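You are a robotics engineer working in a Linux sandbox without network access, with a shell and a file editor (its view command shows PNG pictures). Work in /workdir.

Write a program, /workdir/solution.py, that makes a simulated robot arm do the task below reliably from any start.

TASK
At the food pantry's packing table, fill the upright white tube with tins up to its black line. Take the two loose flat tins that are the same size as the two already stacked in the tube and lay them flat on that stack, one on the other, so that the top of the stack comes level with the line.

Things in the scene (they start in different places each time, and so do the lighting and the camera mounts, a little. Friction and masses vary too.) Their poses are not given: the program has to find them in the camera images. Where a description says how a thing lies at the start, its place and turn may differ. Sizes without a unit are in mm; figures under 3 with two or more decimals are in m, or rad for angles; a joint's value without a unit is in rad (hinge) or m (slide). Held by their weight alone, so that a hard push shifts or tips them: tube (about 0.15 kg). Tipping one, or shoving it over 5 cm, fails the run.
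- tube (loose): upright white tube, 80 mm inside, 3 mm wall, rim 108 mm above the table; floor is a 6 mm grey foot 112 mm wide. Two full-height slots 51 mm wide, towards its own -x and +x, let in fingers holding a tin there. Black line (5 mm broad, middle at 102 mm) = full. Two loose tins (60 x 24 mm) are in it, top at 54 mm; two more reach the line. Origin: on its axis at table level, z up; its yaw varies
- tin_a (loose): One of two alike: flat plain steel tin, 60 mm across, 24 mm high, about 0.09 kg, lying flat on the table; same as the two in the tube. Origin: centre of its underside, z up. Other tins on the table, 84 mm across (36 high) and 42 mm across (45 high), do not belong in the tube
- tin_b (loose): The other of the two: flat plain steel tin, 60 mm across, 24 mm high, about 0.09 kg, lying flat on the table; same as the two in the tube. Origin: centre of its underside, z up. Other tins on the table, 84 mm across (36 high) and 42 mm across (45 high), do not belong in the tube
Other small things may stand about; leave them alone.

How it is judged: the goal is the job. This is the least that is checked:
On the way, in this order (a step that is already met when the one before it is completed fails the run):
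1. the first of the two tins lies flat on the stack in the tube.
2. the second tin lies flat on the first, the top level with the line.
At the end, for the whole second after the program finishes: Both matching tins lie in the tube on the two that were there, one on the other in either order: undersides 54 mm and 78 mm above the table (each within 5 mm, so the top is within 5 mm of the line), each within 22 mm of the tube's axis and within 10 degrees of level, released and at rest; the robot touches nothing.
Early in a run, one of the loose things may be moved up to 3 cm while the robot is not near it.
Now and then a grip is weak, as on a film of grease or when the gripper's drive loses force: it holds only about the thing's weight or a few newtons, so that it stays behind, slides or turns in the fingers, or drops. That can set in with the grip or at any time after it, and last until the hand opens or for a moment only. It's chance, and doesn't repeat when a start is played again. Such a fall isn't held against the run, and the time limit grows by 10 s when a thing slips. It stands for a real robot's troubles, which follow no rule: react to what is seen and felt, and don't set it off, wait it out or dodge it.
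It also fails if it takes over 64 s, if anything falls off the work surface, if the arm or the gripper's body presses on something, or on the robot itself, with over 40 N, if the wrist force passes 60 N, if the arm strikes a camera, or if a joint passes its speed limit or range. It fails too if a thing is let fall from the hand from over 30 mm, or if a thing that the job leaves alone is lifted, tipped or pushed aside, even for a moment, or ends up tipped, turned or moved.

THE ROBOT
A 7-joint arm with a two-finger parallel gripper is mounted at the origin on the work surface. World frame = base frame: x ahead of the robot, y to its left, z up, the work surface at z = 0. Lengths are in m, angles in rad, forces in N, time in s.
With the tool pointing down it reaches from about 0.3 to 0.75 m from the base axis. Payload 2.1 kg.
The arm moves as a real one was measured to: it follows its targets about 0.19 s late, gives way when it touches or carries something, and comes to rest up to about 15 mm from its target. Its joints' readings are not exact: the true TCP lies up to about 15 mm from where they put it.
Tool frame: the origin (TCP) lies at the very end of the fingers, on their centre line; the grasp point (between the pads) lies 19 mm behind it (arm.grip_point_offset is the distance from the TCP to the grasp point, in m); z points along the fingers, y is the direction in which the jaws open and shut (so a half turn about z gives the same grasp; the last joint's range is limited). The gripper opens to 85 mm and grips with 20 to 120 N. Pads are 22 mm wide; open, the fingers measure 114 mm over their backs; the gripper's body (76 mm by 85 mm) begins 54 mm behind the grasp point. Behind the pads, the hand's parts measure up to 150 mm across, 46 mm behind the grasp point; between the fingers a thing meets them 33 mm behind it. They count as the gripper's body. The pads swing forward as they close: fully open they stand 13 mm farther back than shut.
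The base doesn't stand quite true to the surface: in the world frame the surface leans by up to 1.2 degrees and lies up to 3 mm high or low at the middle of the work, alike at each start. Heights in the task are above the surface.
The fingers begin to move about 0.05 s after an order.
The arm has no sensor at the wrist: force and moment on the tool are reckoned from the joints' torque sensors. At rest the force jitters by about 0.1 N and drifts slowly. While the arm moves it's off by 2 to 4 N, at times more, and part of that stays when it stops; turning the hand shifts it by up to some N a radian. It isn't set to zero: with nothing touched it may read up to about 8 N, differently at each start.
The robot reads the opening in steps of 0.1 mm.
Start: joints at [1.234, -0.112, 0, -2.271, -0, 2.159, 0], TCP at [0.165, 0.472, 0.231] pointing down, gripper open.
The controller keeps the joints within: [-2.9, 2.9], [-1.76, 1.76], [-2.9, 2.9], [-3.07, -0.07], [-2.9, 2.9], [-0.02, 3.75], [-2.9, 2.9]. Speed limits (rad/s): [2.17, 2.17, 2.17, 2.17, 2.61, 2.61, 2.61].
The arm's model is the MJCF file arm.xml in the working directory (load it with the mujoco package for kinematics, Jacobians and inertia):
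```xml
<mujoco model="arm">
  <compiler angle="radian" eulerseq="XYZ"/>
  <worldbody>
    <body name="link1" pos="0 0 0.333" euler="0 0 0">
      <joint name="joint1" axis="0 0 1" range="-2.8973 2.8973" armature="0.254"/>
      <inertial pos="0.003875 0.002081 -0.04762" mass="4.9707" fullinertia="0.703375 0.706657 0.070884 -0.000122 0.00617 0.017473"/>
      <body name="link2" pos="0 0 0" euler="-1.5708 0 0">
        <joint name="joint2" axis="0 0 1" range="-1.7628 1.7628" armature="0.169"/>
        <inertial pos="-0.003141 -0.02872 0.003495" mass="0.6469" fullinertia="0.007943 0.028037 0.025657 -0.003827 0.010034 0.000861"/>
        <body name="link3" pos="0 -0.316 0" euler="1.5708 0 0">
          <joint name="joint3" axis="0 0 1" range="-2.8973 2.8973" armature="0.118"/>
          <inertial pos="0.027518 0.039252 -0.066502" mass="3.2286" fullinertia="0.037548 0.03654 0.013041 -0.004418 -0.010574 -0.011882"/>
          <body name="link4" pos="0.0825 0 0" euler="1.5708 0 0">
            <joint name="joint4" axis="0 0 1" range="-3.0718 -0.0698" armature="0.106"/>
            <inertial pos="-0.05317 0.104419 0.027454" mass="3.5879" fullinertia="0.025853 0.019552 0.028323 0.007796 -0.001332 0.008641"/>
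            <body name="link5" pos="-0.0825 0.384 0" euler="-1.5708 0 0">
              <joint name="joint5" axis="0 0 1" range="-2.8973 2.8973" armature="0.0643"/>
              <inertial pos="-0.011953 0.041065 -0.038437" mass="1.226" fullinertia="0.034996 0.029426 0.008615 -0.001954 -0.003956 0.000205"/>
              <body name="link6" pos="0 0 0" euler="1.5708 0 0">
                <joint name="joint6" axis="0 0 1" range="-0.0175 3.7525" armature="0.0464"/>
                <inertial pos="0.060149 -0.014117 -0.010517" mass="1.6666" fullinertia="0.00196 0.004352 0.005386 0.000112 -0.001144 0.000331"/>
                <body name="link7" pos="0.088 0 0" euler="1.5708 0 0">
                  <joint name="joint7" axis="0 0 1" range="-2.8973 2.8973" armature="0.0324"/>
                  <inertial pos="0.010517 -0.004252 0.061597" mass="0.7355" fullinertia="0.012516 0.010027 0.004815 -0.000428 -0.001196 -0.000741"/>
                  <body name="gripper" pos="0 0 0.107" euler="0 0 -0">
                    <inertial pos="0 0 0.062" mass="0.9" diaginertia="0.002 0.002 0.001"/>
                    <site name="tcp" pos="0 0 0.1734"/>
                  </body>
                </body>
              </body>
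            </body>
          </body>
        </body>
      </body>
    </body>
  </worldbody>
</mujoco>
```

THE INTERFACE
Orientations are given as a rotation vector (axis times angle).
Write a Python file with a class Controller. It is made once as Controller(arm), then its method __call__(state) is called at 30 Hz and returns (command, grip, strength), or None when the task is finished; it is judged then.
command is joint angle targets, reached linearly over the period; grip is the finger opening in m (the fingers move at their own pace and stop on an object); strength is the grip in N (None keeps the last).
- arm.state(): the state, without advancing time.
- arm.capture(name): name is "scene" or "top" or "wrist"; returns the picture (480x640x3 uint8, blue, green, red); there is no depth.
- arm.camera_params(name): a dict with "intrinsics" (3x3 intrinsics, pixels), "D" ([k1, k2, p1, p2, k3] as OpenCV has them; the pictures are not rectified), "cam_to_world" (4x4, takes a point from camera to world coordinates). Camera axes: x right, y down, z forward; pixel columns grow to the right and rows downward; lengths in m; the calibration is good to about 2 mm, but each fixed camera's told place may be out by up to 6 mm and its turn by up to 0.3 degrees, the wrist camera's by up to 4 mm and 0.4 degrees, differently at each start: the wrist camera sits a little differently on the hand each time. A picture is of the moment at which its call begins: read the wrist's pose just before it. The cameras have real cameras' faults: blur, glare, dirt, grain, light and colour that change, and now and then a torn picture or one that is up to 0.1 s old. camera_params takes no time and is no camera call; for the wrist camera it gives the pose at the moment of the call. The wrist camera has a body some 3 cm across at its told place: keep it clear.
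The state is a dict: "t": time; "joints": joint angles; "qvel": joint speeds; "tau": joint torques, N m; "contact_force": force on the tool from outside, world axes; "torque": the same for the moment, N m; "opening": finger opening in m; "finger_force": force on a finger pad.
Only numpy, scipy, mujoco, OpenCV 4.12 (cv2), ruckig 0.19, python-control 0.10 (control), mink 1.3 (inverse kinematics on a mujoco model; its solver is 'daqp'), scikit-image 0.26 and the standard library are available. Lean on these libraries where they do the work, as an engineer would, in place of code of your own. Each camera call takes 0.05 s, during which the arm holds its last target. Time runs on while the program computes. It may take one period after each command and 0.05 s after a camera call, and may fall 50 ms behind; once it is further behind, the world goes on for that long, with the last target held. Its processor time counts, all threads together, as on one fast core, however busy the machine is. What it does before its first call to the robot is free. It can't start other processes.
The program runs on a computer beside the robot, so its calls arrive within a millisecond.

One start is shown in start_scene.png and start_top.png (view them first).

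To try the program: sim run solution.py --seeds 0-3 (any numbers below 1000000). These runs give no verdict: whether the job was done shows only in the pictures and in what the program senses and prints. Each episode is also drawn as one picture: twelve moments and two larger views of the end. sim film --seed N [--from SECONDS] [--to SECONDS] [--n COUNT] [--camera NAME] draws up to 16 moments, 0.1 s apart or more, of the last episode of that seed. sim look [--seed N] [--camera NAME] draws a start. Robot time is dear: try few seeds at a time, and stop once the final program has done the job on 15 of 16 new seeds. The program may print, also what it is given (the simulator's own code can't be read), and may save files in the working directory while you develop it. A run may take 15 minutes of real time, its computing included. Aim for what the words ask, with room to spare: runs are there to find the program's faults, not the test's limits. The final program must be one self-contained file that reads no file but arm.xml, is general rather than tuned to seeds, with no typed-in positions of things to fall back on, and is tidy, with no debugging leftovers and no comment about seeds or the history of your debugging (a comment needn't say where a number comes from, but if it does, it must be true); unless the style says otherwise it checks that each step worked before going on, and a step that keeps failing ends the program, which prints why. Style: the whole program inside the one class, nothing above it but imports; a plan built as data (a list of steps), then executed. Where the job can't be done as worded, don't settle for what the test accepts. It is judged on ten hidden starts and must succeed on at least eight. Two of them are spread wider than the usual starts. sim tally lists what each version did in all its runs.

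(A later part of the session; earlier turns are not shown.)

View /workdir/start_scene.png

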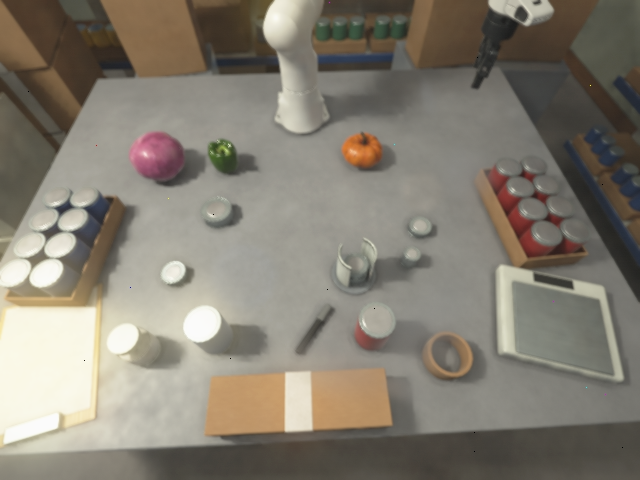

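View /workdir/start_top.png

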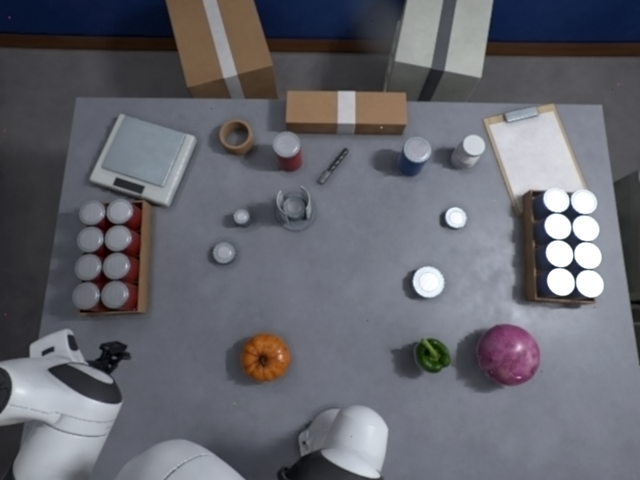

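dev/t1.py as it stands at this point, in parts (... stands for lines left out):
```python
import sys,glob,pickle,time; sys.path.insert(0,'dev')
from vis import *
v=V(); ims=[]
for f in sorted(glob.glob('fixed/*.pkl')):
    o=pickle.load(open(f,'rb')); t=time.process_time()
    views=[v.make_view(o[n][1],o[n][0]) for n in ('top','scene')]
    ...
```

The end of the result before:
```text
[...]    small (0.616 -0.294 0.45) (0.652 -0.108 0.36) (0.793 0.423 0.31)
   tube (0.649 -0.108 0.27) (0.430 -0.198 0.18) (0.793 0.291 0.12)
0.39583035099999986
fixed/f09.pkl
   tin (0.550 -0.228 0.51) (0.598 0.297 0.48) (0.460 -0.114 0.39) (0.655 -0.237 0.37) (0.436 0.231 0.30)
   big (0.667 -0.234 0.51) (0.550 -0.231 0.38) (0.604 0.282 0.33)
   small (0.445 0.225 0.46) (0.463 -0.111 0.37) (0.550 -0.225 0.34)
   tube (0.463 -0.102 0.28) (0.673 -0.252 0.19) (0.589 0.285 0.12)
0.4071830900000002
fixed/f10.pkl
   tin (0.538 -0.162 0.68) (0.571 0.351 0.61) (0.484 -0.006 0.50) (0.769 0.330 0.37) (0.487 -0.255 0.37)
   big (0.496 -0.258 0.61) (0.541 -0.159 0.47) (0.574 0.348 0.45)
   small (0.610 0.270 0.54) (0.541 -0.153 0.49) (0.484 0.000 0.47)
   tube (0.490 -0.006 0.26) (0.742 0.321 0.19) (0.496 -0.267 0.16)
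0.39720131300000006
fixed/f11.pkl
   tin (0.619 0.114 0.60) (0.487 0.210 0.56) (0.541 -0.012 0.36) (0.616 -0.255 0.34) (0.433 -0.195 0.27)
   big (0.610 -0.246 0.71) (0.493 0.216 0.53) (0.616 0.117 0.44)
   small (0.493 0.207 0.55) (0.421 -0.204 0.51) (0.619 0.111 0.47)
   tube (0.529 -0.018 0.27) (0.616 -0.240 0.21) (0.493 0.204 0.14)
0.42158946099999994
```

```bash
cd /workdir; cat > solution.py <<'E'
from collections import Counter, deque
from types import SimpleNamespace

import cv2
import mink
import mujoco
import numpy as np
import ruckig
from scipy.optimize import least_squares


class Controller:
    """Lays the two matching tins on the stack in the slotted tube.

    The fixed cameras suggest where things are; the wrist camera confirms and measures each
    of them just before the hand goes there. Every measurement matches a model of a thing's
    edges to the picture. An edge model is an array with one row per sample: point (3),
    tangent (3), sign (+1: brighter to the left of the tangent, -1: darker, 0: either).
    Steps are generators that yield once per control period. Units: m, rad, N, s.
    """

    class StepFailed(Exception):
        """A step's check did not pass."""

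    # The things
    TIN_RADIUS, TIN_HEIGHT = 0.030, 0.024
    OTHER_TINS = ((0.042, 0.036), (0.021, 0.045))  # radius, height
    LID_SHARE = 0.62                               # bright disc of a lid, as a share of the radius
    TUBE_INNER, TUBE_OUTER, TUBE_RIM = 0.040, 0.043, 0.108
    WALL_HALF_ANGLE = np.radians(52)
    LINE_BOTTOM, LINE_TOP = 0.0995, 0.1045
    FOOT_RADIUS, FOOT_HEIGHT = 0.056, 0.006
    STACK_TOP = 0.054
    TINS_TO_ADD = 2

    # The hand
    OPEN, STRENGTH = 0.085, 60.0
    PAD_HALF_WIDTH, OPEN_TIP_SETBACK = 0.011, 0.013

    # The arm
    PERIOD = 1 / 30
    REACH = (0.30, 0.80)
    WRIST_RANGE = 2.6
    SPEED_LIMITS = np.array([2.17, 2.17, 2.17, 2.17, 2.61, 2.61, 2.61])
    # Joint friction and the drive's springs, fitted to a recorded motion
    FRICTION = np.array([1.2, 0.45, 0.75, 1.4, 1.7, 1.55, 0.48])
    JOINT_STIFFNESS = np.array([60.0, 45.0, 75.0, 38.0, 53.0, 38.0, 15.0])
    TOOL_STIFFNESS = np.array([420.0, 420.0, 420.0, 36.0, 36.0, 36.0])

    FIRST_LOOK_HEIGHT = 0.18
    RIM_CLEARANCE = 0.032
    MAX_FAILURES = 5

    def __init__(self, arm):
        self.arm = arm
        self.model = mujoco.MjModel.from_xml_path("arm.xml")
        self.measured = mink.Configuration(self.model)
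        self.wanted = mink.Configuration(self.model)
        self.tool_task = mink.FrameTask("tcp", "site", 1.0, 0.5, lm_damping=1e-3)
        self.elbow_task = mink.PostureTask(self.model, cost=[0, 0, 0.02, 0, 0, 0, 0])
        self.elbow_task.set_target(np.zeros(7))

        self.state = None
        self.grip = self.OPEN
        self.holding = False
        self.mount_errors = []
        self.tube_guesses, self.tin_guesses = [], []
        self.tube = self.tin = self.held = None
        self.routine = self.execute(self.make_plan())

    def __call__(self, state):
        if self.state is None:
            self.start_servo(state)
        self.sense(state)
        try:
            next(self.routine)
        except StopIteration:
            return None
        return self.servo(), self.grip, self.STRENGTH

    # ------------------------------------------------------------------ plan

    def make_plan(self):
        """Rows of (name, action, arguments, step to go to if it fails)."""
        plan = [("survey", self.survey, (), "survey"),
                ("find tube", self.find_tube, (), "find tube")]
        for n in range(1, self.TINS_TO_ADD + 1):
            find, check = f"find tin {n}", f"check stack {n}"
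            plan += [(find, self.find_tin, (), find),
                     (f"pick tin {n}", self.pick, (), find),
                     (f"carry tin {n}", self.carry, (), check),
                     (f"aim tin {n}", self.aim, (), f"carry tin {n}"),
                     (f"lay tin {n}", self.lay, (n,), f"carry tin {n}"),
                     (check, self.check_stack, (n,), find)]
        return plan

    def execute(self, plan):
        names = [step[0] for step in plan]
        failures = Counter()
        index = 0
        while index < len(plan):
            name, action, arguments, fallback = plan[index]
            try:
                yield from action(*arguments)
                index += 1
            except self.StepFailed as reason:
                failures[name] += 1
                print(f"{self.state['t']:.1f} s: '{name}' failed: {reason}")
                if failures[name] >= self.MAX_FAILURES:
                    print(f"Giving up: '{name}' keeps failing.")
                    return
                index = names.index(fallback)
        print(f"{self.state['t']:.1f} s: the tube is filled to the line.")

    # ----------------------------------------------------------------- steps

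    def survey(self):
        """List likely places of the tube and the tins from the fixed cameras, best first."""
        yield from self.move(self.home)
        views = [self.look("top"), self.look("scene")]
        yield
        if self.tube is None:
            self.tube_guesses = self.guess_tubes(views)
        self.tin_guesses = self.guess_tins(views)
        if not self.tin_guesses:
            raise self.StepFailed("nothing like a tin on the table")

    def find_tube(self):
        if not self.tube_guesses:
            yield from self.survey()
        x, y, yaw = self.tube_guesses.pop(0)
        yield from self.move([x, y, self.FIRST_LOOK_HEIGHT, self.slot_yaw(x, y, yaw)])
        view = yield from self.look_from_hand()
        tube = self.measure_tube(view, self.pose([x, y, 0], [0, 0, yaw]), known=False)
        if tube is None:
            raise self.StepFailed(f"no tube near ({x:.2f}, {y:.2f})")
        self.tube = tube

    def find_tin(self):
        """Hover over the next likely place and confirm a tin of the right size there."""
        self.tin_guesses = [g for g in self.tin_guesses if self.outside_tube(g)]
        if not self.tin_guesses:
            yield from self.survey()
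        x, y = self.tin_guesses.pop(0)
        yaw = self.reachable_yaw(x, y, self.goal[3])
        yield from self.move([x, y, self.travel_height(), yaw])
        view = yield from self.look_from_hand()
        self.tin = self.measure_tin(view, [x, y, self.tube[2, 3]], spread=0.09, depth=0.016)
        if self.tin is None:
            raise self.StepFailed(f"no matching tin near ({x:.2f}, {y:.2f})")
        self.grasp_yaw = self.clearest_yaw(view, self.tin)

    def pick(self):
        """Measure the tin again from close by, grip it and lift it."""
        x, y, z = self.tin
        self.tin_guesses = [g for g in self.tin_guesses if np.hypot(g[0] - x, g[1] - y) > 0.05]
        try:
            if np.hypot(x - self.goal[0], y - self.goal[1]) > 0.02 or abs(self.grasp_yaw - self.goal[3]) > 0.1:
                yield from self.move([x, y, self.travel_height(), self.grasp_yaw])
            yield from self.descend([x, y, z + 0.06, self.grasp_yaw], speed=0.2)
            view = yield from self.look_from_hand()
            tin = self.measure_tin(view, self.tin, spread=0.035, depth=0.006)
            if tin is None:
                raise self.StepFailed("lost sight of the tin")
            x, y, z = tin
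            yield from self.move([x, y, z + 0.045, self.grasp_yaw], speed=0.1)
            yield from self.settle(0.003)
            yield from self.descend([x, y, z, self.grasp_yaw], speed=0.08)
            yield from self.settle(0.002)
            yield from self.set_fingers(0.0)
            if abs(self.state["opening"] - 2 * self.TIN_RADIUS) > 0.005:
                raise self.StepFailed(f"the fingers closed to {1000 * self.state['opening']:.0f} mm")
            self.holding = True
            yield from self.rise()
            if not self.holding:
                raise self.StepFailed("the tin slipped out on lifting")
        except self.StepFailed:
            self.tin_guesses.insert(0, (x, y))
            yield from self.set_fingers(self.OPEN)
            yield from self.rise()
            raise

    def carry(self):
        yield from self.rise()
        if self.holding:
            yield from self.move(self.over_tube(), speed=0.3)
            yield from self.settle()
        if not self.holding:
            raise self.StepFailed("the tin slipped out")

    def aim(self):
        """Measure tube and held tin in one picture, and bring the tin over the tube's axis."""
        for attempt in range(4):
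            view = yield from self.look_from_hand()
            if not self.holding:
                raise self.StepFailed("the tin slipped out")
            tube = self.measure_tube(view, self.tube, known=True)
            if tube is None:
                yield from self.move(self.over_tube(ahead=0.03 * (attempt + 1)), speed=0.2)
                continue
            self.tube, self.held = tube, self.measure_held_tin(view)
            target = self.over_tube(ahead=-self.held.offset)
            near = np.linalg.norm(target[:2] - view.tool[:2, 3]) < 0.012 and abs(target[3] - self.goal[3]) < 0.15
            target[2] -= 0.012 * near
            yield from self.move(target, speed=0.15)
            if near:
                yield from self.settle(0.0015)
                return
        raise self.StepFailed("cannot see the tube past the tin")

    def lay(self, n):
        """Lower the tin until it is felt to touch the stack, let go and withdraw."""
        x, y, _, yaw = self.goal
        rest = self.tube[2, 3] + self.STACK_TOP + (n - 1) * self.TIN_HEIGHT + self.held.drop
        if self.holding:
            yield from self.descend([x, y, rest + 0.008, yaw], speed=0.06, seated_below=rest + 0.02)
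        if self.holding and self.tool[2, 3] > rest:
            yield from self.descend([x, y, rest - 0.006, yaw], speed=0.015, seated_below=rest + 0.02, force=4.0)
        yield from self.set_fingers(self.OPEN)
        yield from self.rise()

    def check_stack(self, n):
        """Look into the tube: its top tin must lie flat, n tins higher than at the start."""
        yield from self.set_fingers(self.OPEN)
        yield from self.rise()
        for ahead in (0.01, 0.05):
            yield from self.move(self.over_tube(ahead) + [0, 0, 0.02, 0])
            view = yield from self.look_from_hand()
            tube = self.measure_tube(view, self.tube, known=True)
            if tube is None:
                continue
            self.tube = tube
            top = self.measure_stack(view)
            if top is not None:
                break
        else:
            raise self.StepFailed("no flat tin to be seen on top of the stack")
        if abs(top - self.STACK_TOP - n * self.TIN_HEIGHT) > self.TIN_HEIGHT / 2:
            raise self.StepFailed(f"the top of the stack is at {1000 * top:.0f} mm")

    # ---------------------------------------------------------- where to go

    def travel_height(self):
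        return self.tube[2, 3] + self.TUBE_RIM + self.RIM_CLEARANCE

    def outside_tube(self, place):
        return self.tube is None or np.linalg.norm(place[:2] - self.tube[:2, 3]) > self.TUBE_OUTER + 0.015

    def reachable_yaw(self, x, y, yaw):
        """The hand's yaw, give or take half turns, that is in range and nearest the present one."""
        options = yaw + np.pi * np.arange(-3, 4)
        options = options[np.abs(options - np.arctan2(y, x)) < self.WRIST_RANGE]
        return options[np.argmin(np.abs(options - self.goal[3]))]

    def slot_yaw(self, x, y, tube_yaw):
        return self.reachable_yaw(x, y, tube_yaw + np.pi / 2)

    def over_tube(self, ahead=0.0):
        """Hand over the tube with the fingers in line with the slots, shifted along the tool's x."""
        x, y = self.tube[:2, 3]
        yaw = self.slot_yaw(x, y, self.yaw_of(self.tube))
        return np.array([x + ahead * np.cos(yaw), y + ahead * np.sin(yaw), self.travel_height(), yaw])

    def clearest_yaw(self, view, tin):
        """The grasp that keeps fingers, knuckles and camera farthest from the tin's neighbours."""
        lab = cv2.GaussianBlur(cv2.cvtColor(view.colour, cv2.COLOR_BGR2LAB), (0, 0), 1.5)
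        contrast = cv2.morphologyEx(lab, cv2.MORPH_GRADIENT, np.ones((5, 5))).max(axis=2)
        clutter = cv2.dilate((contrast > 16).astype(np.float32), np.ones((9, 9)))
        fingers = self.grid(np.linspace(-0.02, 0.02, 5), np.r_[-0.085:-0.049:0.007, 0.05:0.086:0.007], [0, 0.04])
        camera = self.grid(np.linspace(-0.1, -0.06, 3), np.linspace(-0.02, 0.02, 3), [0])
        yaws = self.goal[3] + np.radians(np.arange(-90, 91, 15))
        yaws = yaws[np.abs(yaws - np.arctan2(tin[1], tin[0])) < self.WRIST_RANGE]
        costs = []
        for yaw in yaws:
            points = np.vstack([fingers, camera]) @ self.pose(tin, [0, 0, yaw])[:3, :3].T + tin
            u, v, _, _ = self.project(view, np.hstack([points, np.ones((len(points), 4))]))
            seen = np.where(self.clear_of_hand(view, points), cv2.remap(clutter, u, v, cv2.INTER_NEAREST)[0], 0.1)
            costs.append(seen.mean() + 0.04 * abs(yaw - self.goal[3]))
        return yaws[np.argmin(costs)]

    # ---------------------------------------------------------------- motion

    def start_servo(self, state):
        joints = np.array(state["joints"])
        self.wanted.update(joints)
        tool = self.wanted.get_transform_frame_to_world("tcp", "site").as_matrix()
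        self.home = np.r_[tool[:3, 3], self.yaw_of(tool)]
        self.goal, self.goal_velocity, self.goal_acceleration = self.home.copy(), np.zeros(4), np.zeros(4)
        self.history = deque([joints] * 5, maxlen=5)
        self.expected, self.command = joints.copy(), joints.copy()
        self.integral, self.direction = np.zeros(7), np.zeros(7)
        self.forces = deque(maxlen=3)

    def sense(self, state):
        self.state = state
        self.measured.update(np.array(state["joints"]))
        self.tool = self.measured.get_transform_frame_to_world("tcp", "site").as_matrix()
        twist = self.measured.get_frame_jacobian("tcp", "site") @ state["qvel"]
        self.speed = np.linalg.norm(twist[:3]) + 0.2 * np.linalg.norm(twist[3:])
        self.forces.append(state["contact_force"][2])
        if self.holding and state["opening"] < 2 * self.TIN_RADIUS - 0.008:
            self.holding = False
            self.tin_guesses.insert(0, tuple(self.tool[:2, 3]))

    def servo(self):
        """Joint targets for the goal pose, with friction fed forward and a mild PI correction."""
        target = self.pose(self.goal[:3], [0, 0, self.goal[3]]) @ np.diag([1.0, -1.0, -1.0, 1.0])
        self.tool_task.set_target(mink.SE3.from_matrix(target))
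        for _ in range(2):
            step = mink.solve_ik(self.wanted, [self.tool_task, self.elbow_task], 1.0, "daqp", 1e-6)
            self.wanted.integrate_inplace(step, 1.0)
        joints = self.wanted.q
        self.direction = np.clip(self.direction + (joints - self.history[-1]) / 0.002, -1, 1)
        self.history.append(joints)
        self.expected += 0.25 * (self.history[0] - self.expected)
        error = self.expected - self.state["joints"]
        calm = 1 / (1 + (np.abs(joints - self.expected).max() / 0.04) ** 2)
        self.integral = np.clip(self.integral + 2.0 * calm * error * self.PERIOD, -0.04, 0.04)
        jacobian = self.wanted.get_frame_jacobian("tcp", "site")
        stiffness = np.diag(self.JOINT_STIFFNESS) + jacobian.T @ np.diag(self.TOOL_STIFFNESS) @ jacobian
        friction = 0.7 * np.linalg.solve(stiffness, self.FRICTION * self.direction)
        most = 0.8 * self.SPEED_LIMITS * self.PERIOD
        self.command += np.clip(joints + friction + self.integral + 0.4 * error - self.command, -most, most)
        limits = self.model.jnt_range
        return np.clip(self.command, limits[:, 0] + 0.05, limits[:, 1] - 0.05)

    def move(self, target, speed=0.4):
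        """Take the goal pose (x, y, z, yaw) smoothly along a straight line to the target."""
        request = ruckig.InputParameter(4)
        request.synchronization = ruckig.Synchronization.Phase
        request.current_position, request.target_position = list(self.goal), list(target)
        request.max_velocity = [speed, speed, speed, 1.3]
        request.max_acceleration = [1.0, 1.0, 1.0, 4.0]
        request.max_jerk = [6.0, 6.0, 6.0, 25.0]
        path = ruckig.Trajectory(4)
        ruckig.Ruckig(4).calculate(request, path)
        for tick in range(1, int(np.ceil(path.duration / self.PERIOD)) + 1):
            self.goal = np.array(path.at_time(min(tick * self.PERIOD, path.duration))[0])
            yield

    def settle(self, tolerance=0.01):
        """Wait, for a limited time, until the hand is at rest at the goal."""
        for tick in range(40):
            if tick >= 5 and self.speed < 0.008 and np.linalg.norm(self.tool[:3, 3] - self.goal[:3]) < tolerance:
                return
            yield

    def descend(self, target, speed, force=10.0, seated_below=-np.inf):
        """Go down, stopping on contact or if a held tin is lost. Contact too high up is a failure."""
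        unloaded, holding = np.mean(self.forces), self.holding

        def motion():
            yield from self.move(target, speed)
            yield from [None] * 5

        for _ in motion():
            if holding and not self.holding:
                return
            if np.mean(self.forces) - unloaded > force:
                self.goal[2] = self.tool[2, 3]
                if self.goal[2] > seated_below:
                    raise self.StepFailed("touched something on the way down")
                return
            yield

    def rise(self):
        if self.goal[2] < self.travel_height() - 0.002:
            yield from self.move([*self.goal[:2], self.travel_height(), self.goal[3]], speed=0.2)
            yield from [None] * 3

    def set_fingers(self, opening):
        """Order an opening and wait until the fingers stand still."""
        if opening == self.grip:
            return
        self.grip, self.holding = opening, False
        readings = deque(maxlen=5)
        for tick in range(45):
            readings.append(self.state["opening"])
            if tick >= 8 and np.ptp(readings) < 0.0004:
                return
            yield

    # -------------------------------------------------------------- pictures

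    def look(self, name):
        """A view from the median of three frames, which removes a torn or stale one."""
        first = self.arm.capture(name)
        self.sense(self.arm.state())
        params = self.arm.camera_params(name)
        second, third = self.arm.capture(name), self.arm.capture(name)
        picture = np.maximum(np.minimum(first, second), np.minimum(np.maximum(first, second), third))
        return self.make_view(picture, params, self.tool if name == "wrist" else None, self.holding)

    @staticmethod
    def make_view(picture, params, tool, holding):
        """Undistorted picture with its gradient, in units of the grain."""
        intrinsics = np.array(params["intrinsics"])
        colour = cv2.undistort(picture, intrinsics, np.array(params["D"]))
        grey = cv2.GaussianBlur(cv2.cvtColor(colour, cv2.COLOR_BGR2GRAY).astype(np.float32), (0, 0), 0.7)
        gradient = np.dstack([cv2.Sobel(grey, -1, 1, 0), cv2.Sobel(grey, -1, 0, 1)]) / 8
        gradient /= max(2.5 * np.median(np.linalg.norm(gradient[::4, ::4], axis=2)), 1.0)
        return SimpleNamespace(colour=colour, gradient=gradient, fields={}, intrinsics=intrinsics,
                               camera=np.array(params["cam_to_world"]), tool=tool, holding=holding)

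    def look_from_hand(self):
        """A wrist view at rest, with the camera's place corrected by where it sees the open pads."""
        yield from self.settle()
        view = self.look("wrist")
        if self.state["opening"] > self.OPEN - 0.002:
            error = self.measure_mount(view)
            if error is not None:
                self.mount_errors.append(error)
        if self.mount_errors:
            view.camera[:3, 3] += view.tool[:3, :3] @ np.median(self.mount_errors, axis=0)
        return view

    # ---------------------------------------------------------- measurements

    def table_scores(self, views, edges):
        """Places within reach, and how well the fixed cameras agree on the model at each."""
        step = 0.003
        xs, ys = np.arange(0.2, self.REACH[1], step), np.arange(-0.48, 0.48, step)
        places = self.grid(xs, ys, [0])
        distance = np.linalg.norm(places, axis=1)
        reachable = (distance > self.REACH[0]) & (distance < self.REACH[1])
        slack = cv2.getStructuringElement(cv2.MORPH_ELLIPSE, (7, 7))
        total = np.zeros((len(xs), len(ys)), np.float32)
        for view in views:
            scores = np.zeros_like(total)
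            scores.ravel()[reachable] = self.votes(view, edges, places[reachable])
            total += (cv2.dilate(scores, slack) + 0.02 * scores) / len(views)
        return places, total

    @staticmethod
    def peaks(places, scores, count):
        """Indices of the best places that lie well apart."""
        scores, found = scores.ravel().copy(), []
        for _ in range(count):
            found.append(scores.argmax())
            scores[np.linalg.norm(places - places[found[-1]], axis=1) < 0.055] = -1
        return found

    def guess_tubes(self, views):
        outline = np.vstack([self.arc(self.FOOT_RADIUS, self.FOOT_HEIGHT, 20),
                             self.arc(self.TUBE_OUTER + 0.0015, self.TUBE_RIM, 16, 1),
                             self.arc(self.TUBE_INNER - 0.0015, self.TUBE_RIM, 16, -1),
                             self.arc(self.LID_SHARE * self.TIN_RADIUS, self.STACK_TOP, 8, 1)])
        places, scores = self.table_scores(views, outline)
        span = np.linspace(-0.012, 0.012, 9)
        shifts = self.grid(span, span, [0])
        guesses = []
        for index in self.peaks(places, scores, 4):
            for yaw in np.radians(np.arange(0, 180, 15)):
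                pose = self.pose(places[index], [0, 0, yaw])
                score = sum(self.votes(v, self.placed(self.tube_edges(v, pose, fine=False), pose), shifts).max()
                            for v in views) / len(views)
                guesses.append((score + scores.flat[index], index, yaw))
        best_yaws = {}
        for _, index, yaw in sorted(guesses, reverse=True):
            best_yaws.setdefault(index, yaw)
        return [(*places[index, :2], yaw) for index, yaw in best_yaws.items()]

    def guess_tins(self, views):
        places, scores = self.table_scores(views, self.lid_edges(self.TIN_RADIUS, self.TIN_HEIGHT, 20))
        span = np.linspace(-0.012, 0.012, 9)
        shifts = self.grid(span, span, [0])
        guesses = []
        for index in self.peaks(places, scores, 8):
            rival = max(np.mean([self.votes(v, self.lid_edges(*size, 20), places[index] + shifts).max() for v in views])
                        for size in self.OTHER_TINS)
            if scores.flat[index] > 0.25 and self.outside_tube(places[index]):
                guesses.append((scores.flat[index] - 0.6 * rival, tuple(places[index, :2])))
        return [place for _, place in sorted(guesses, reverse=True)][:5]

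    def measure_mount(self, view):
        """How far the wrist camera sits from its told place, in the tool frame."""
        width, tip = self.PAD_HALF_WIDTH, -self.OPEN_TIP_SETBACK
        edges = []
        for side in (-1, 1):
            y = side * self.state["opening"] / 2
            edges += [self.line([-0.8 * width, y, tip], [0.7 * width, y, tip], 12, -side),
                      self.line([width, y, tip - 0.003], [width, y, tip - 0.024], 12, -side)]
        edges, span = np.vstack(edges), np.linspace(-0.005, 0.005, 11)
        pose = self.search(view, [(edges, view.tool)], self.grid(span, span, span[::2]), blur=1)
        pose, support = self.fit(view, edges, pose, shift=0.01, turn=(0, 0, 0))
        error = view.tool[:3, :3].T @ (view.tool[:3, 3] - pose[:3, 3])
        return error if support > 0.75 and np.linalg.norm(error) < 0.009 else None

    def measure_tin(self, view, guess, spread, depth):
        """Centre of the underside of a matching tin that lies flat on the table near the guess."""
        span = np.arange(-spread, spread + 0.001, 0.002)
        shifts = self.grid(span, span, [-depth, 0, depth] if depth > 0.01 else [0])
        shifts = shifts[np.linalg.norm((shifts + guess - self.tube[:3, 3])[:, :2], axis=1) > self.TUBE_OUTER + 0.02]
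        lid = self.lid_edges(self.TIN_RADIUS, self.TIN_HEIGHT, 24)
        pose = self.search(view, [(lid, self.pose(guess))], shifts, blur=2)
        pose, support = self.fit(view, self.tin_edges(view, pose), pose, shift=0.03, turn=(0.01, 0.01, 0))
        return pose[:3, 3] if support > 0.5 and abs(pose[2, 3] - guess[2]) < depth + 0.008 else None

    def measure_held_tin(self, view):
        """The held tin's offset along the tool's x, and how far it hangs below the TCP."""
        upright = view.tool @ np.diag([1.0, -1.0, -1.0, 1.0])
        lid = self.lid_edges(self.TIN_RADIUS, self.TIN_HEIGHT / 2, 48)
        lid = lid[(lid[:, 6] != 0) | (lid[:, 0] < -0.01)]
        middle = [0, 0, self.TIN_HEIGHT / 2]
        options = [(lid, upright @ self.pose(middle, [0, tilt, 0])) for tilt in np.radians(np.arange(-40, 41, 8))]
        shifts = self.grid(np.linspace(-0.012, 0.012, 17), [0], np.linspace(-0.018, 0.006, 13)) @ upright[:3, :3].T
        pose, support = self.fit(view, lid, self.search(view, options, shifts, blur=2), shift=0.01, turn=(0.01, 0.2, 0))
        if support < 0.5:
            return SimpleNamespace(offset=0.0, drop=0.0)
        pose = np.linalg.inv(upright) @ pose
        below_middle = self.TIN_HEIGHT / 2 * pose[2, 2] + self.TIN_RADIUS * np.hypot(pose[0, 2], pose[1, 2])
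        return SimpleNamespace(offset=pose[0, 3], drop=below_middle - pose[2, 3])

    def measure_tube(self, view, guess, known):
        """The tube's pose near the guess. If it is known already, so are its height and roughly its yaw."""
        span = np.arange(-0.044, 0.045, 0.002)
        options = []
        for turn in np.radians(np.arange(-10, 11, 10) if known else np.arange(-90, 90, 15)):
            pose = self.pose(guess[:3, 3], [0, 0, self.yaw_of(guess) + turn])
            options.append((self.tube_edges(view, pose, fine=False), pose))
        pose = self.search(view, options, self.grid(span, span, [0] if known else [-0.012, 0, 0.012]), blur=2)
        span = np.linspace(-0.003, 0.003, 7)
        turned = [pose @ self.pose([0, 0, 0], [0, 0, turn]) for turn in np.radians(np.arange(-12, 13, 3))]
        pose = self.search(view, [(self.tube_edges(view, p), p) for p in turned],
                           self.grid(span, span, np.linspace(-0.008, 0.008, 5)), blur=0)
        edges = self.tube_edges(view, pose)
        if len(edges) < 60:
            return None
        pose, support = self.fit(view, edges, pose, shift=0.01, turn=(0.02, 0.02, 0.2), reaches=(3, 2, 2))
        if support < 0.45:
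            return None
        middle = pose @ [0, 0, self.TUBE_RIM - 0.015, 1]
        return self.pose(middle[:3] - [0, 0, self.TUBE_RIM - 0.015], [0, 0, self.yaw_of(pose)])

    def measure_stack(self, view):
        """Height of the top of the stack above the table, if its top tin lies flat."""
        span = np.linspace(-0.014, 0.014, 15)
        heights = self.STACK_TOP + np.arange(-0.006, self.TINS_TO_ADD * self.TIN_HEIGHT + 0.007, 0.006)
        lid = self.lid_edges(self.TIN_RADIUS, 0.0, 40)
        pose = self.search(view, [(lid, self.tube)], self.grid(span, span, heights), blur=1)
        tube_frame = np.linalg.inv(self.tube)
        lid = lid[self.clear_of_walls(self.placed(lid, tube_frame @ pose)[:, :3], (tube_frame @ view.camera)[:3, 3])]
        pose, support = self.fit(view, lid, pose, shift=0.02, turn=(0.05, 0.05, 0))
        return pose[2, 3] - self.tube[2, 3] if support > 0.5 and pose[2, 2] > np.cos(np.radians(10)) else None

    # ----------------------------------------------------------- edge models

    @staticmethod
    def arc(radius, height, count, sign=0, middle=0.0, half_angle=np.pi):
        angle = middle + half_angle * (2 * np.arange(count) + 1 - count) / count
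        cos, sin, one = np.cos(angle), np.sin(angle), np.ones(count)
        return np.column_stack([radius * cos, radius * sin, height * one, -sin, cos, 0 * one, sign * one])

    @staticmethod
    def line(start, end, count, sign=0):
        along = np.subtract(end, start)
        points = start + np.outer((np.arange(count) + 0.5) / count, along)
        return np.hstack([points, np.tile(np.r_[along / np.linalg.norm(along), sign], (count, 1))])

    def lid_edges(self, radius, height, count):
        return np.vstack([self.arc(radius, height, count), self.arc(self.LID_SHARE * radius, height, 3 * count // 4, 1)])

    def tin_edges(self, view, pose):
        edges = self.lid_edges(self.TIN_RADIUS, self.TIN_HEIGHT, 48)
        return edges[self.clear_of_hand(view, self.placed(edges, pose)[:, :3])]

    def tube_edges(self, view, pose, fine=True):
        """The tube's edges that the view shows; the coarse model keeps only the rim and the foot."""
        inner, outer, rim, half = self.TUBE_INNER, self.TUBE_OUTER, self.TUBE_RIM, self.WALL_HALF_ANGLE
        eye = (np.linalg.inv(pose) @ view.camera)[:3, 3]
        count = 18 if fine else 9
        parts = [self.arc(self.FOOT_RADIUS, self.FOOT_HEIGHT, 3 * count)]
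        for middle in (-np.pi / 2, np.pi / 2):
            if fine:
                parts += [self.arc(outer, rim, count, 1, middle, half), self.arc(inner, rim, count, -1, middle, half)]
            for radius, outward in ((outer, 1), (inner, -1)):
                top = self.arc(radius, self.LINE_TOP, count, outward, middle, half)
                bottom = self.arc(radius, self.LINE_BOTTOM, count, -outward, middle, half)
                sight = eye - top[:, :3]
                facing = outward * np.sum(sight[:, :2] * top[:, :2], axis=1) / radius / np.linalg.norm(sight, axis=1)
                if fine:
                    parts += [top[facing > 0.15], bottom[facing > 0.15]]
                else:
                    parts += [self.arc(radius, rim - 0.002, count, outward, middle, half)]
            for end in (-1, 1):
                ray = np.array([np.cos(middle + end * half), np.sin(middle + end * half), 0])
                parts.append(self.line(inner * ray + [0, 0, rim], outer * ray + [0, 0, rim], 3 if fine else 1, -end))
                if fine:
                    parts += [self.line(r * ray + [0, 0, 0.06], r * ray + [0, 0, 0.098], 4) for r in (inner, outer)]
        edges = np.vstack(parts)
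        edges = edges[self.clear_of_walls(edges[:, :3], eye)]
        return edges if view.tool is None else edges[self.clear_of_hand(view, self.placed(edges, pose)[:, :3])]

    def clear_of_walls(self, points, eye):
        """Which points (in the tube's frame) the tube's walls do not hide from the eye."""
        sight = eye - points
        radius = (self.TUBE_INNER + self.TUBE_OUTER) / 2
        a = np.sum(sight[:, :2] ** 2, axis=1) + 1e-12
        b = np.sum(sight[:, :2] * points[:, :2], axis=1)
        discriminant = b * b - a * (np.sum(points[:, :2] ** 2, axis=1) - radius ** 2)
        hidden = np.zeros(len(points), bool)
        for root in (-1, 1):
            share = (-b + root * np.sqrt(np.abs(discriminant))) / a
            hit = points + share[:, None] * sight
            hidden |= ((discriminant > 0) & (hit[:, 2] > points[:, 2] + 0.012) & (hit[:, 2] < self.TUBE_RIM)
                       & (np.abs(hit[:, 0]) < radius * np.sin(self.WALL_HALF_ANGLE)))
        return ~hidden

    def clear_of_hand(self, view, points):
        """Which world points the fingers, the palm and a held tin do not hide from the wrist camera."""
        eye = (view.camera[:3, 3] - view.tool[:3, 3]) @ view.tool[:3, :3]
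        sight = (points - view.camera[:3, 3]) @ view.tool[:3, :3]
        x, y, _ = (eye + sight * (-self.OPEN_TIP_SETBACK - eye[2]) / sight[:, 2:]).T
        if view.holding:
            return (x < -self.PAD_HALF_WIDTH - 0.002) & (np.hypot(x, y) > self.TIN_RADIUS + 0.003)
        return (x < -self.PAD_HALF_WIDTH - 0.002) | ((np.abs(y) < self.OPEN / 2 - 0.003) & (x < 0.035))

    # -------------------------------------------------------------- matching

    @staticmethod
    def pose(position, rotation_vector=(0, 0, 0)):
        matrix = np.eye(4)
        matrix[:3, :3] = cv2.Rodrigues(np.array(rotation_vector, float))[0]
        matrix[:3, 3] = position
        return matrix

    @staticmethod
    def yaw_of(pose):
        return np.arctan2(pose[1, 0], pose[0, 0])

    @staticmethod
    def grid(xs, ys, zs):
        return np.stack(np.meshgrid(xs, ys, zs, indexing="ij"), axis=-1).reshape(-1, 3)

    @staticmethod
    def placed(edges, pose):
        return np.hstack([edges[:, :3] @ pose[:3, :3].T + pose[:3, 3], edges[:, 3:6] @ pose[:3, :3].T, edges[:, 6:]])

    @staticmethod
    def project(view, edges, shifts=np.zeros((1, 3)), dtype=np.float32):
        """Pixels and leftward unit normals of world edges, one row for each shift of the model."""
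        matrix = view.intrinsics @ view.camera[:3, :3].T
        point, tangent, shift = ((vectors @ matrix.T).astype(dtype) for vectors in
                                 (edges[:, :3] - view.camera[:3, 3], edges[:, 3:6], shifts))
        depth = point[:, 2] + shift[:, 2:]
        u, v = (point[:, 0] + shift[:, :1]) / depth, (point[:, 1] + shift[:, 1:2]) / depth
        nu, nv = tangent[:, 1] - v * tangent[:, 2], u * tangent[:, 2] - tangent[:, 0]
        length = np.sqrt(nu * nu + nv * nv) + 1e-6
        return u, v, nu / length, nv / length

    def votes(self, view, edges, shifts, blur=0):
        """Agreement, up to 1, of the picture's edges with the model for each shift of it."""
        if blur not in view.fields:
            field = cv2.GaussianBlur(view.gradient, (0, 0), blur) * (1 + blur) ** 0.5 if blur else view.gradient
            strongest = cv2.dilate(field[..., 0] ** 2 + field[..., 1] ** 2, np.ones((3 + 2 * blur, 3 + 2 * blur)))
            view.fields[blur] = field / np.sqrt(strongest + 1)[..., None]
        sign, scores = edges[:, 6].astype(np.float32), []
        for batch in np.array_split(shifts, len(shifts) // 1000 + 1):
            u, v, nu, nv = self.project(view, edges, batch)
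            gu, gv = cv2.split(cv2.remap(view.fields[blur], u, v, cv2.INTER_LINEAR))
            across, along = gu * nu + gv * nv, gu * nv - gv * nu
            scores.append(np.where(sign == 0, across ** 2 - along ** 2, sign * across * np.abs(across)).mean(axis=1))
        return np.concatenate(scores)

    def search(self, view, options, shifts, blur):
        """The best pose among the (edges, pose) options, each tried at every shift."""
        best_score, best = -np.inf, options[0][1]
        for edges, pose in options:
            if len(edges):
                scores = self.votes(view, self.placed(edges, pose), shifts, blur)
                if scores.max() > best_score:
                    best_score, best = scores.max(), self.pose(shifts[scores.argmax()]) @ pose
        return best

    def fit(self, view, edges, start, shift, turn, reaches=(6, 3, 2)):
        """Refine a pose on the nearest picture edges; also gives the share of the model they support.

        shift and turn (about the model's axes) say how far the pose may well be from the start;
        reaches say how many pixels to search across each edge in each round.
        """
        if not len(edges):
            return start, 0.0
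        spread = np.r_[shift, shift, shift, turn]
        rows, sign = np.arange(len(edges)), edges[:, 6:]

        def moved(change):
            return start @ self.pose(*np.split(change * spread, 2))

        def misses(change):
            pu, pv, _, _ = self.project(view, self.placed(edges, moved(change)), dtype=float)
            return (pu[0] - u) * nu + (pv[0] - v) * nv - offset

        change = np.zeros(6)
        for reach in reaches:
            u, v, nu, nv = (a[0] for a in self.project(view, self.placed(edges, moved(change))))
            steps = np.arange(-reach - 0.5, reach + 0.6, 0.25, dtype=np.float32)
            samples = cv2.remap(view.gradient, u[:, None] + np.outer(nu, steps), v[:, None] + np.outer(nv, steps),
                                cv2.INTER_CUBIC)
            across = samples[..., 0] * nu[:, None] + samples[..., 1] * nv[:, None]
            across = np.where(sign == 0, np.abs(across), sign * across)
            crest = (across >= np.roll(across, 1, axis=1)) & (across > np.roll(across, -1, axis=1))
            crest &= (np.abs(steps) <= reach) & (across > 0.75 * np.linalg.norm(samples, axis=2))
            strength = np.where(crest, across, 0.0)
            best = np.argmax(np.sqrt(strength) * (1 - 0.4 * (steps / reach) ** 2), axis=1)
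            offset, found = steps[best], strength[rows, best] > 1.0
            change = least_squares(lambda c: np.r_[found * misses(c), 2 * c], change, loss="cauchy", max_nfev=8).x
        return moved(change), np.mean(found & (np.abs(misses(change)) < 1.5))
E
cat > dev/common.py <<'E'
import sys,glob,pickle,time,os; sys.path.insert(0,'/workdir')
import numpy as np, cv2
from solution import Controller
np.set_printoptions(precision=4,suppress=True,linewidth=170)
class C(Controller):
    def fit(s,view,edges,start,*a,**k):
        p,sup=super().fit(view,edges,start,*a,**k); s.last=(edges,p,sup)
        if not hasattr(view,'draw'): view.draw=cv2.resize(view.colour,None,fx=2,fy=2,interpolation=cv2.INTER_CUBIC)
        if len(edges):
            u,v,_,_=s.project(view,s.placed(edges,p))
            for a,b,g in zip(u[0],v[0],edges[:,6]): cv2.circle(view.draw,(int(2*a+1),int(2*b+1)),1,[(0,255,255),(0,255,0),(0,0,255)][int(g)],-1)
        return p,sup
def sheet(ims,n,name='dev/m.png'):
    ims=list(ims)
    while len(ims)%n: ims.append(ims[0]*0)
    cv2.imwrite(name,np.vstack([np.hstack(ims[i:i+n]) for i in range(0,len(ims),n)]))
def med(f): return np.median(np.array(f),axis=0).astype(np.uint8)
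E
cat > dev/t2.py <<'E'
from common import *
c=C(None); ims=[]
for f in sorted(glob.glob('fixed/*.pkl')):
    o=pickle.load(open(f,'rb')); c.start_servo(o['st']); c.sense(o['st']); t=time.process_time()
    V=[c.make_view(med(o[n][1]),o[n][0],None,False) for n in ('top','scene')]
    tg=c.guess_tubes(V); g=c.guess_tins(V); t=time.process_time()-t
    w=c.make_view(med(o['wrist'][1]),o['wrist'][0],c.tool,False); e=c.measure_mount(w)
    print(f,np.array(tg[0])*[1,1,57.3],np.array(g).round(2).tolist(),round(t,2),e,c.last[2])
ims=[]
for k in range(4):
    log,p=pickle.load(open(f'data/p1_{k}.pkl','rb')); c.tube=None
    V=[c.make_view(p[i]['im'],p[i]['par'],None,False) for i in (0,1)]
    tg=c.guess_tubes(V)[0]; g=c.guess_tins(V); print(np.array(tg),np.array(g).round(3).tolist())
    for i in (2,5,6,7,8,9):
        c.sense(p[i]['st']); w=c.make_view(p[i]['im'],p[i]['par'],c.tool,False); e=c.measure_mount(w); print('  ',i,e,round(c.last[2],2))
        if e is not None: w.camera[:3,3]+=c.tool[:3,:3]@e
        t=time.process_time(); T=c.measure_tube(w,c.pose([*tg[:2],0],[0,0,tg[2]]),False); print('      tube',None if T is None else np.r_[T[:3,3],c.yaw_of(T)],round(c.last[2],2),len(c.last[0]),round(time.process_time()-t,2))
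        if T is not None: c.tube=T; print('      stack',c.measure_stack(w),c.last[2])
        c.tube=c.pose([*tg[:2],0])
        for q in g[:3]:
            r=c.measure_tin(w,[*q,0],.09,.016)
            if c.last[2]>.25: print('      tin',r,c.last[1][:3,3],round(c.last[2],2))
        if i==8: ims.append(w.draw)
sheet(ims,2)
E
python dev/t2.py
```

View /workdir/dev/m.png

```text
fixed/f00.pkl [ 0.479 -0.012  0.   ] [[0.55, -0.26], [0.52, -0.16], [0.48, -0.01], [0.79, 0.02], [0.46, 0.22]] 0.43 None 0.14583333333333334
fixed/f01.pkl [  0.482   -0.036  165.0122] [[0.56, 0.29], [0.48, 0.36], [0.48, -0.04], [0.45, -0.19], [0.61, -0.26]] 0.44 None 0.16666666666666666
fixed/f02.pkl [ 0.635  -0.018  15.0011] [[0.54, -0.26], [0.52, -0.16], [0.64, -0.01]] 0.42 None 0.125
fixed/f03.pkl [  0.566   0.021 150.011] [[0.53, -0.15], [0.52, 0.32], [0.55, 0.03], [0.59, 0.27], [0.43, -0.24]] 0.4 None 0.0625
fixed/f04.pkl [ 0.578   0.018  15.0011] [[0.38, -0.31], [0.68, 0.11], [0.58, 0.02], [0.46, 0.24], [0.57, -0.25]] 0.42 None 0.14583333333333334
fixed/f05.pkl [  0.584    0.039  165.0122] [[0.62, -0.23], [0.58, 0.24], [0.6, 0.04], [0.45, 0.2], [0.45, -0.2]] 0.5 None 0.14583333333333334
fixed/f06.pkl [ 0.557  -0.12   30.0022] [[0.52, 0.31], [0.62, 0.26], [0.56, -0.12], [0.43, -0.25], [0.58, -0.24]] 0.44 None 0.2708333333333333
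fixed/f07.pkl [  0.536   0.132 150.011] [[0.41, 0.3], [0.53, 0.14], [0.48, -0.23], [0.24, -0.45], [0.57, -0.26]] 0.45 None 0.041666666666666664
fixed/f08.pkl [  0.65    -0.114  165.0122] [[0.65, -0.11], [0.45, 0.23], [0.6, 0.26], [0.42, -0.21], [0.61, -0.3]] 0.44 None 0.2708333333333333
fixed/f09.pkl [  0.467   -0.108  165.0122] [[0.6, 0.3], [0.55, -0.23], [0.46, -0.11], [0.66, -0.24], [0.43, 0.23]] 0.41 None 0.0625
fixed/f10.pkl [  0.491  -0.006 150.011] [[0.54, -0.16], [0.57, 0.35], [0.49, -0.01], [0.61, 0.27], [0.49, -0.25]] 0.41 None 0.041666666666666664
fixed/f11.pkl [  0.53   -0.018 150.011] [[0.62, 0.11], [0.49, 0.21], [0.54, -0.01], [0.43, -0.19], [0.61, -0.25]] 0.39 None 0.08333333333333333
[ 0.503  -0.027   2.8798] [[0.434, -0.321], [0.566, 0.327], [0.764, 0.024], [0.512, -0.021], [0.401, 0.216]]
   2 None 0.06
      tube None 0.0 225 0.23
   5 None 0.04
      tube [ 0.5226 -0.0286  0.012   2.7864] 0.85 66 0.1
      stack 0.04700620118806226 0.9090909090909091
      tin [0.5854 0.3288 0.0129] [0.5854 0.3288 0.0129] 1.0
   6 None 0.06
      tube [ 0.516  -0.0412  0.0045  2.8248] 0.75 142 0.12
      stack 0.04649967508227307 0.8181818181818182
      tin [ 0.4539 -0.3432 -0.0002] [ 0.4539 -0.3432 -0.0002] 0.95
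   7 None 0.15
      tube None 0.36 187 0.19
   8 None 0.08
      tube [ 0.5156 -0.0342  0.0087  2.805 ] 0.73 213 0.15
      stack 0.0496154960789658 0.8793103448275862
   9 None 0.12
      tube None 0.12 48 0.04
[0.593  0.012  2.8798] [[0.581, -0.138], [0.497, -0.21], [0.59, 0.015], [0.434, 0.258], [0.641, 0.207]]
   2 None 0.1
      tube None 0.0 227 0.25
   5 None 0.23
      tube None 0.23 48 0.03
   6 None 0.31
      tube None 0.31 48 0.05
      tin [ 0.6169 -0.1617 -0.0071] [ 0.6169 -0.1617 -0.0071] 0.96
      tin [ 0.5095 -0.2207 -0.0062] [ 0.5095 -0.2207 -0.0062] 0.98
   7 None 0.08
      tube None 0.12 209 0.23
      tin [ 0.5084 -0.2172 -0.0034] [ 0.5084 -0.2172 -0.0034] 0.9
      tin [ 0.5084 -0.2172 -0.0034] [ 0.5084 -0.2172 -0.0034] 0.9
   8 None 0.21
      tube [0.6072 0.0116 0.0072 2.9144] 0.64 148 0.16
      stack 0.0502042153484113 0.890625
      tin [ 0.6168 -0.1555 -0.0207] [ 0.6168 -0.1555 -0.0207] 0.58
      tin None [ 0.6599 -0.065  -0.0167] 0.41
   9 None 0.29
      tube None 0.29 48 0.04
[0.581 0.078 2.618] [[0.584, 0.24], [0.491, -0.33], [0.572, 0.078], [0.605, -0.204], [0.455, 0.279]]
   2 None 0.04
      tube None 0.0 222 0.23
   5 None 0.19
      tube None 0.19 48 0.08
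      tin [0.6199 0.2412 0.0006] [0.6199 0.2412 0.0006] 0.93
      tin [ 0.6416  0.0744 -0.0171] [ 0.6416  0.0744 -0.0171] 0.64
   6 None 0.17
      tube None 0.17 48 0.04
      tin [ 0.5061 -0.3316 -0.0033] [ 0.5061 -0.3316 -0.0033] 0.98
   7 None 0.27
      tube None 0.0 216 0.23
      tin [ 0.5027 -0.3234 -0.0172] [ 0.5027 -0.3234 -0.0172] 0.6
   8 None 0.1
      tube None 0.39 211 0.2
      tin None [ 0.6666  0.1024 -0.0101] 0.27
   9 None 0.06
      tube None 0.06 48 0.07
      tin [0.6082 0.2394 0.0036] [0.6082 0.2394 0.0036] 0.94
[ 0.482  -0.036   2.8798] [[0.557, 0.294], [0.479, -0.039], [0.479, 0.363], [0.605, -0.264], [0.449, -0.186]]
   2 None 0.06
      tube None 0.0 225 0.29
   5 None 0.17
      tube [ 0.5043 -0.035   0.0121  2.9718] 0.78 113 0.2
      stack 0.04348633641754081 0.9615384615384616
      tin [ 0.5902  0.2983 -0.002 ] [ 0.5902  0.2983 -0.002 ] 1.0
      tin [ 0.5292 -0.0665 -0.0091] [ 0.5292 -0.0665 -0.0091] 0.53
      tin [0.5072 0.3679 0.0031] [0.5072 0.3679 0.0031] 0.96
   6 None 0.08
      tube [ 0.4953 -0.0458  0.0074  3.0001] 0.87 163 0.15
      stack 0.04308762920517853 0.9333333333333333
      tin None [0.5315 0.0171 0.009 ] 0.34
   7 None 0.06
      tube None 0.41 187 0.21
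   8 None 0.33
      tube [ 0.4978 -0.0396  0.0099  2.9773] 0.76 177 0.13
      stack 0.04643936688634988 0.9310344827586207
      tin None [ 0.5007 -0.1069  0.03  ] 0.34
   9 None 0.1
      tube None 0.1 48 0.04
      tin [0.5737 0.2917 0.0085] [0.5737 0.2917 0.0085] 0.79
      tin None [0.5659 0.2811 0.0117] 0.3
```

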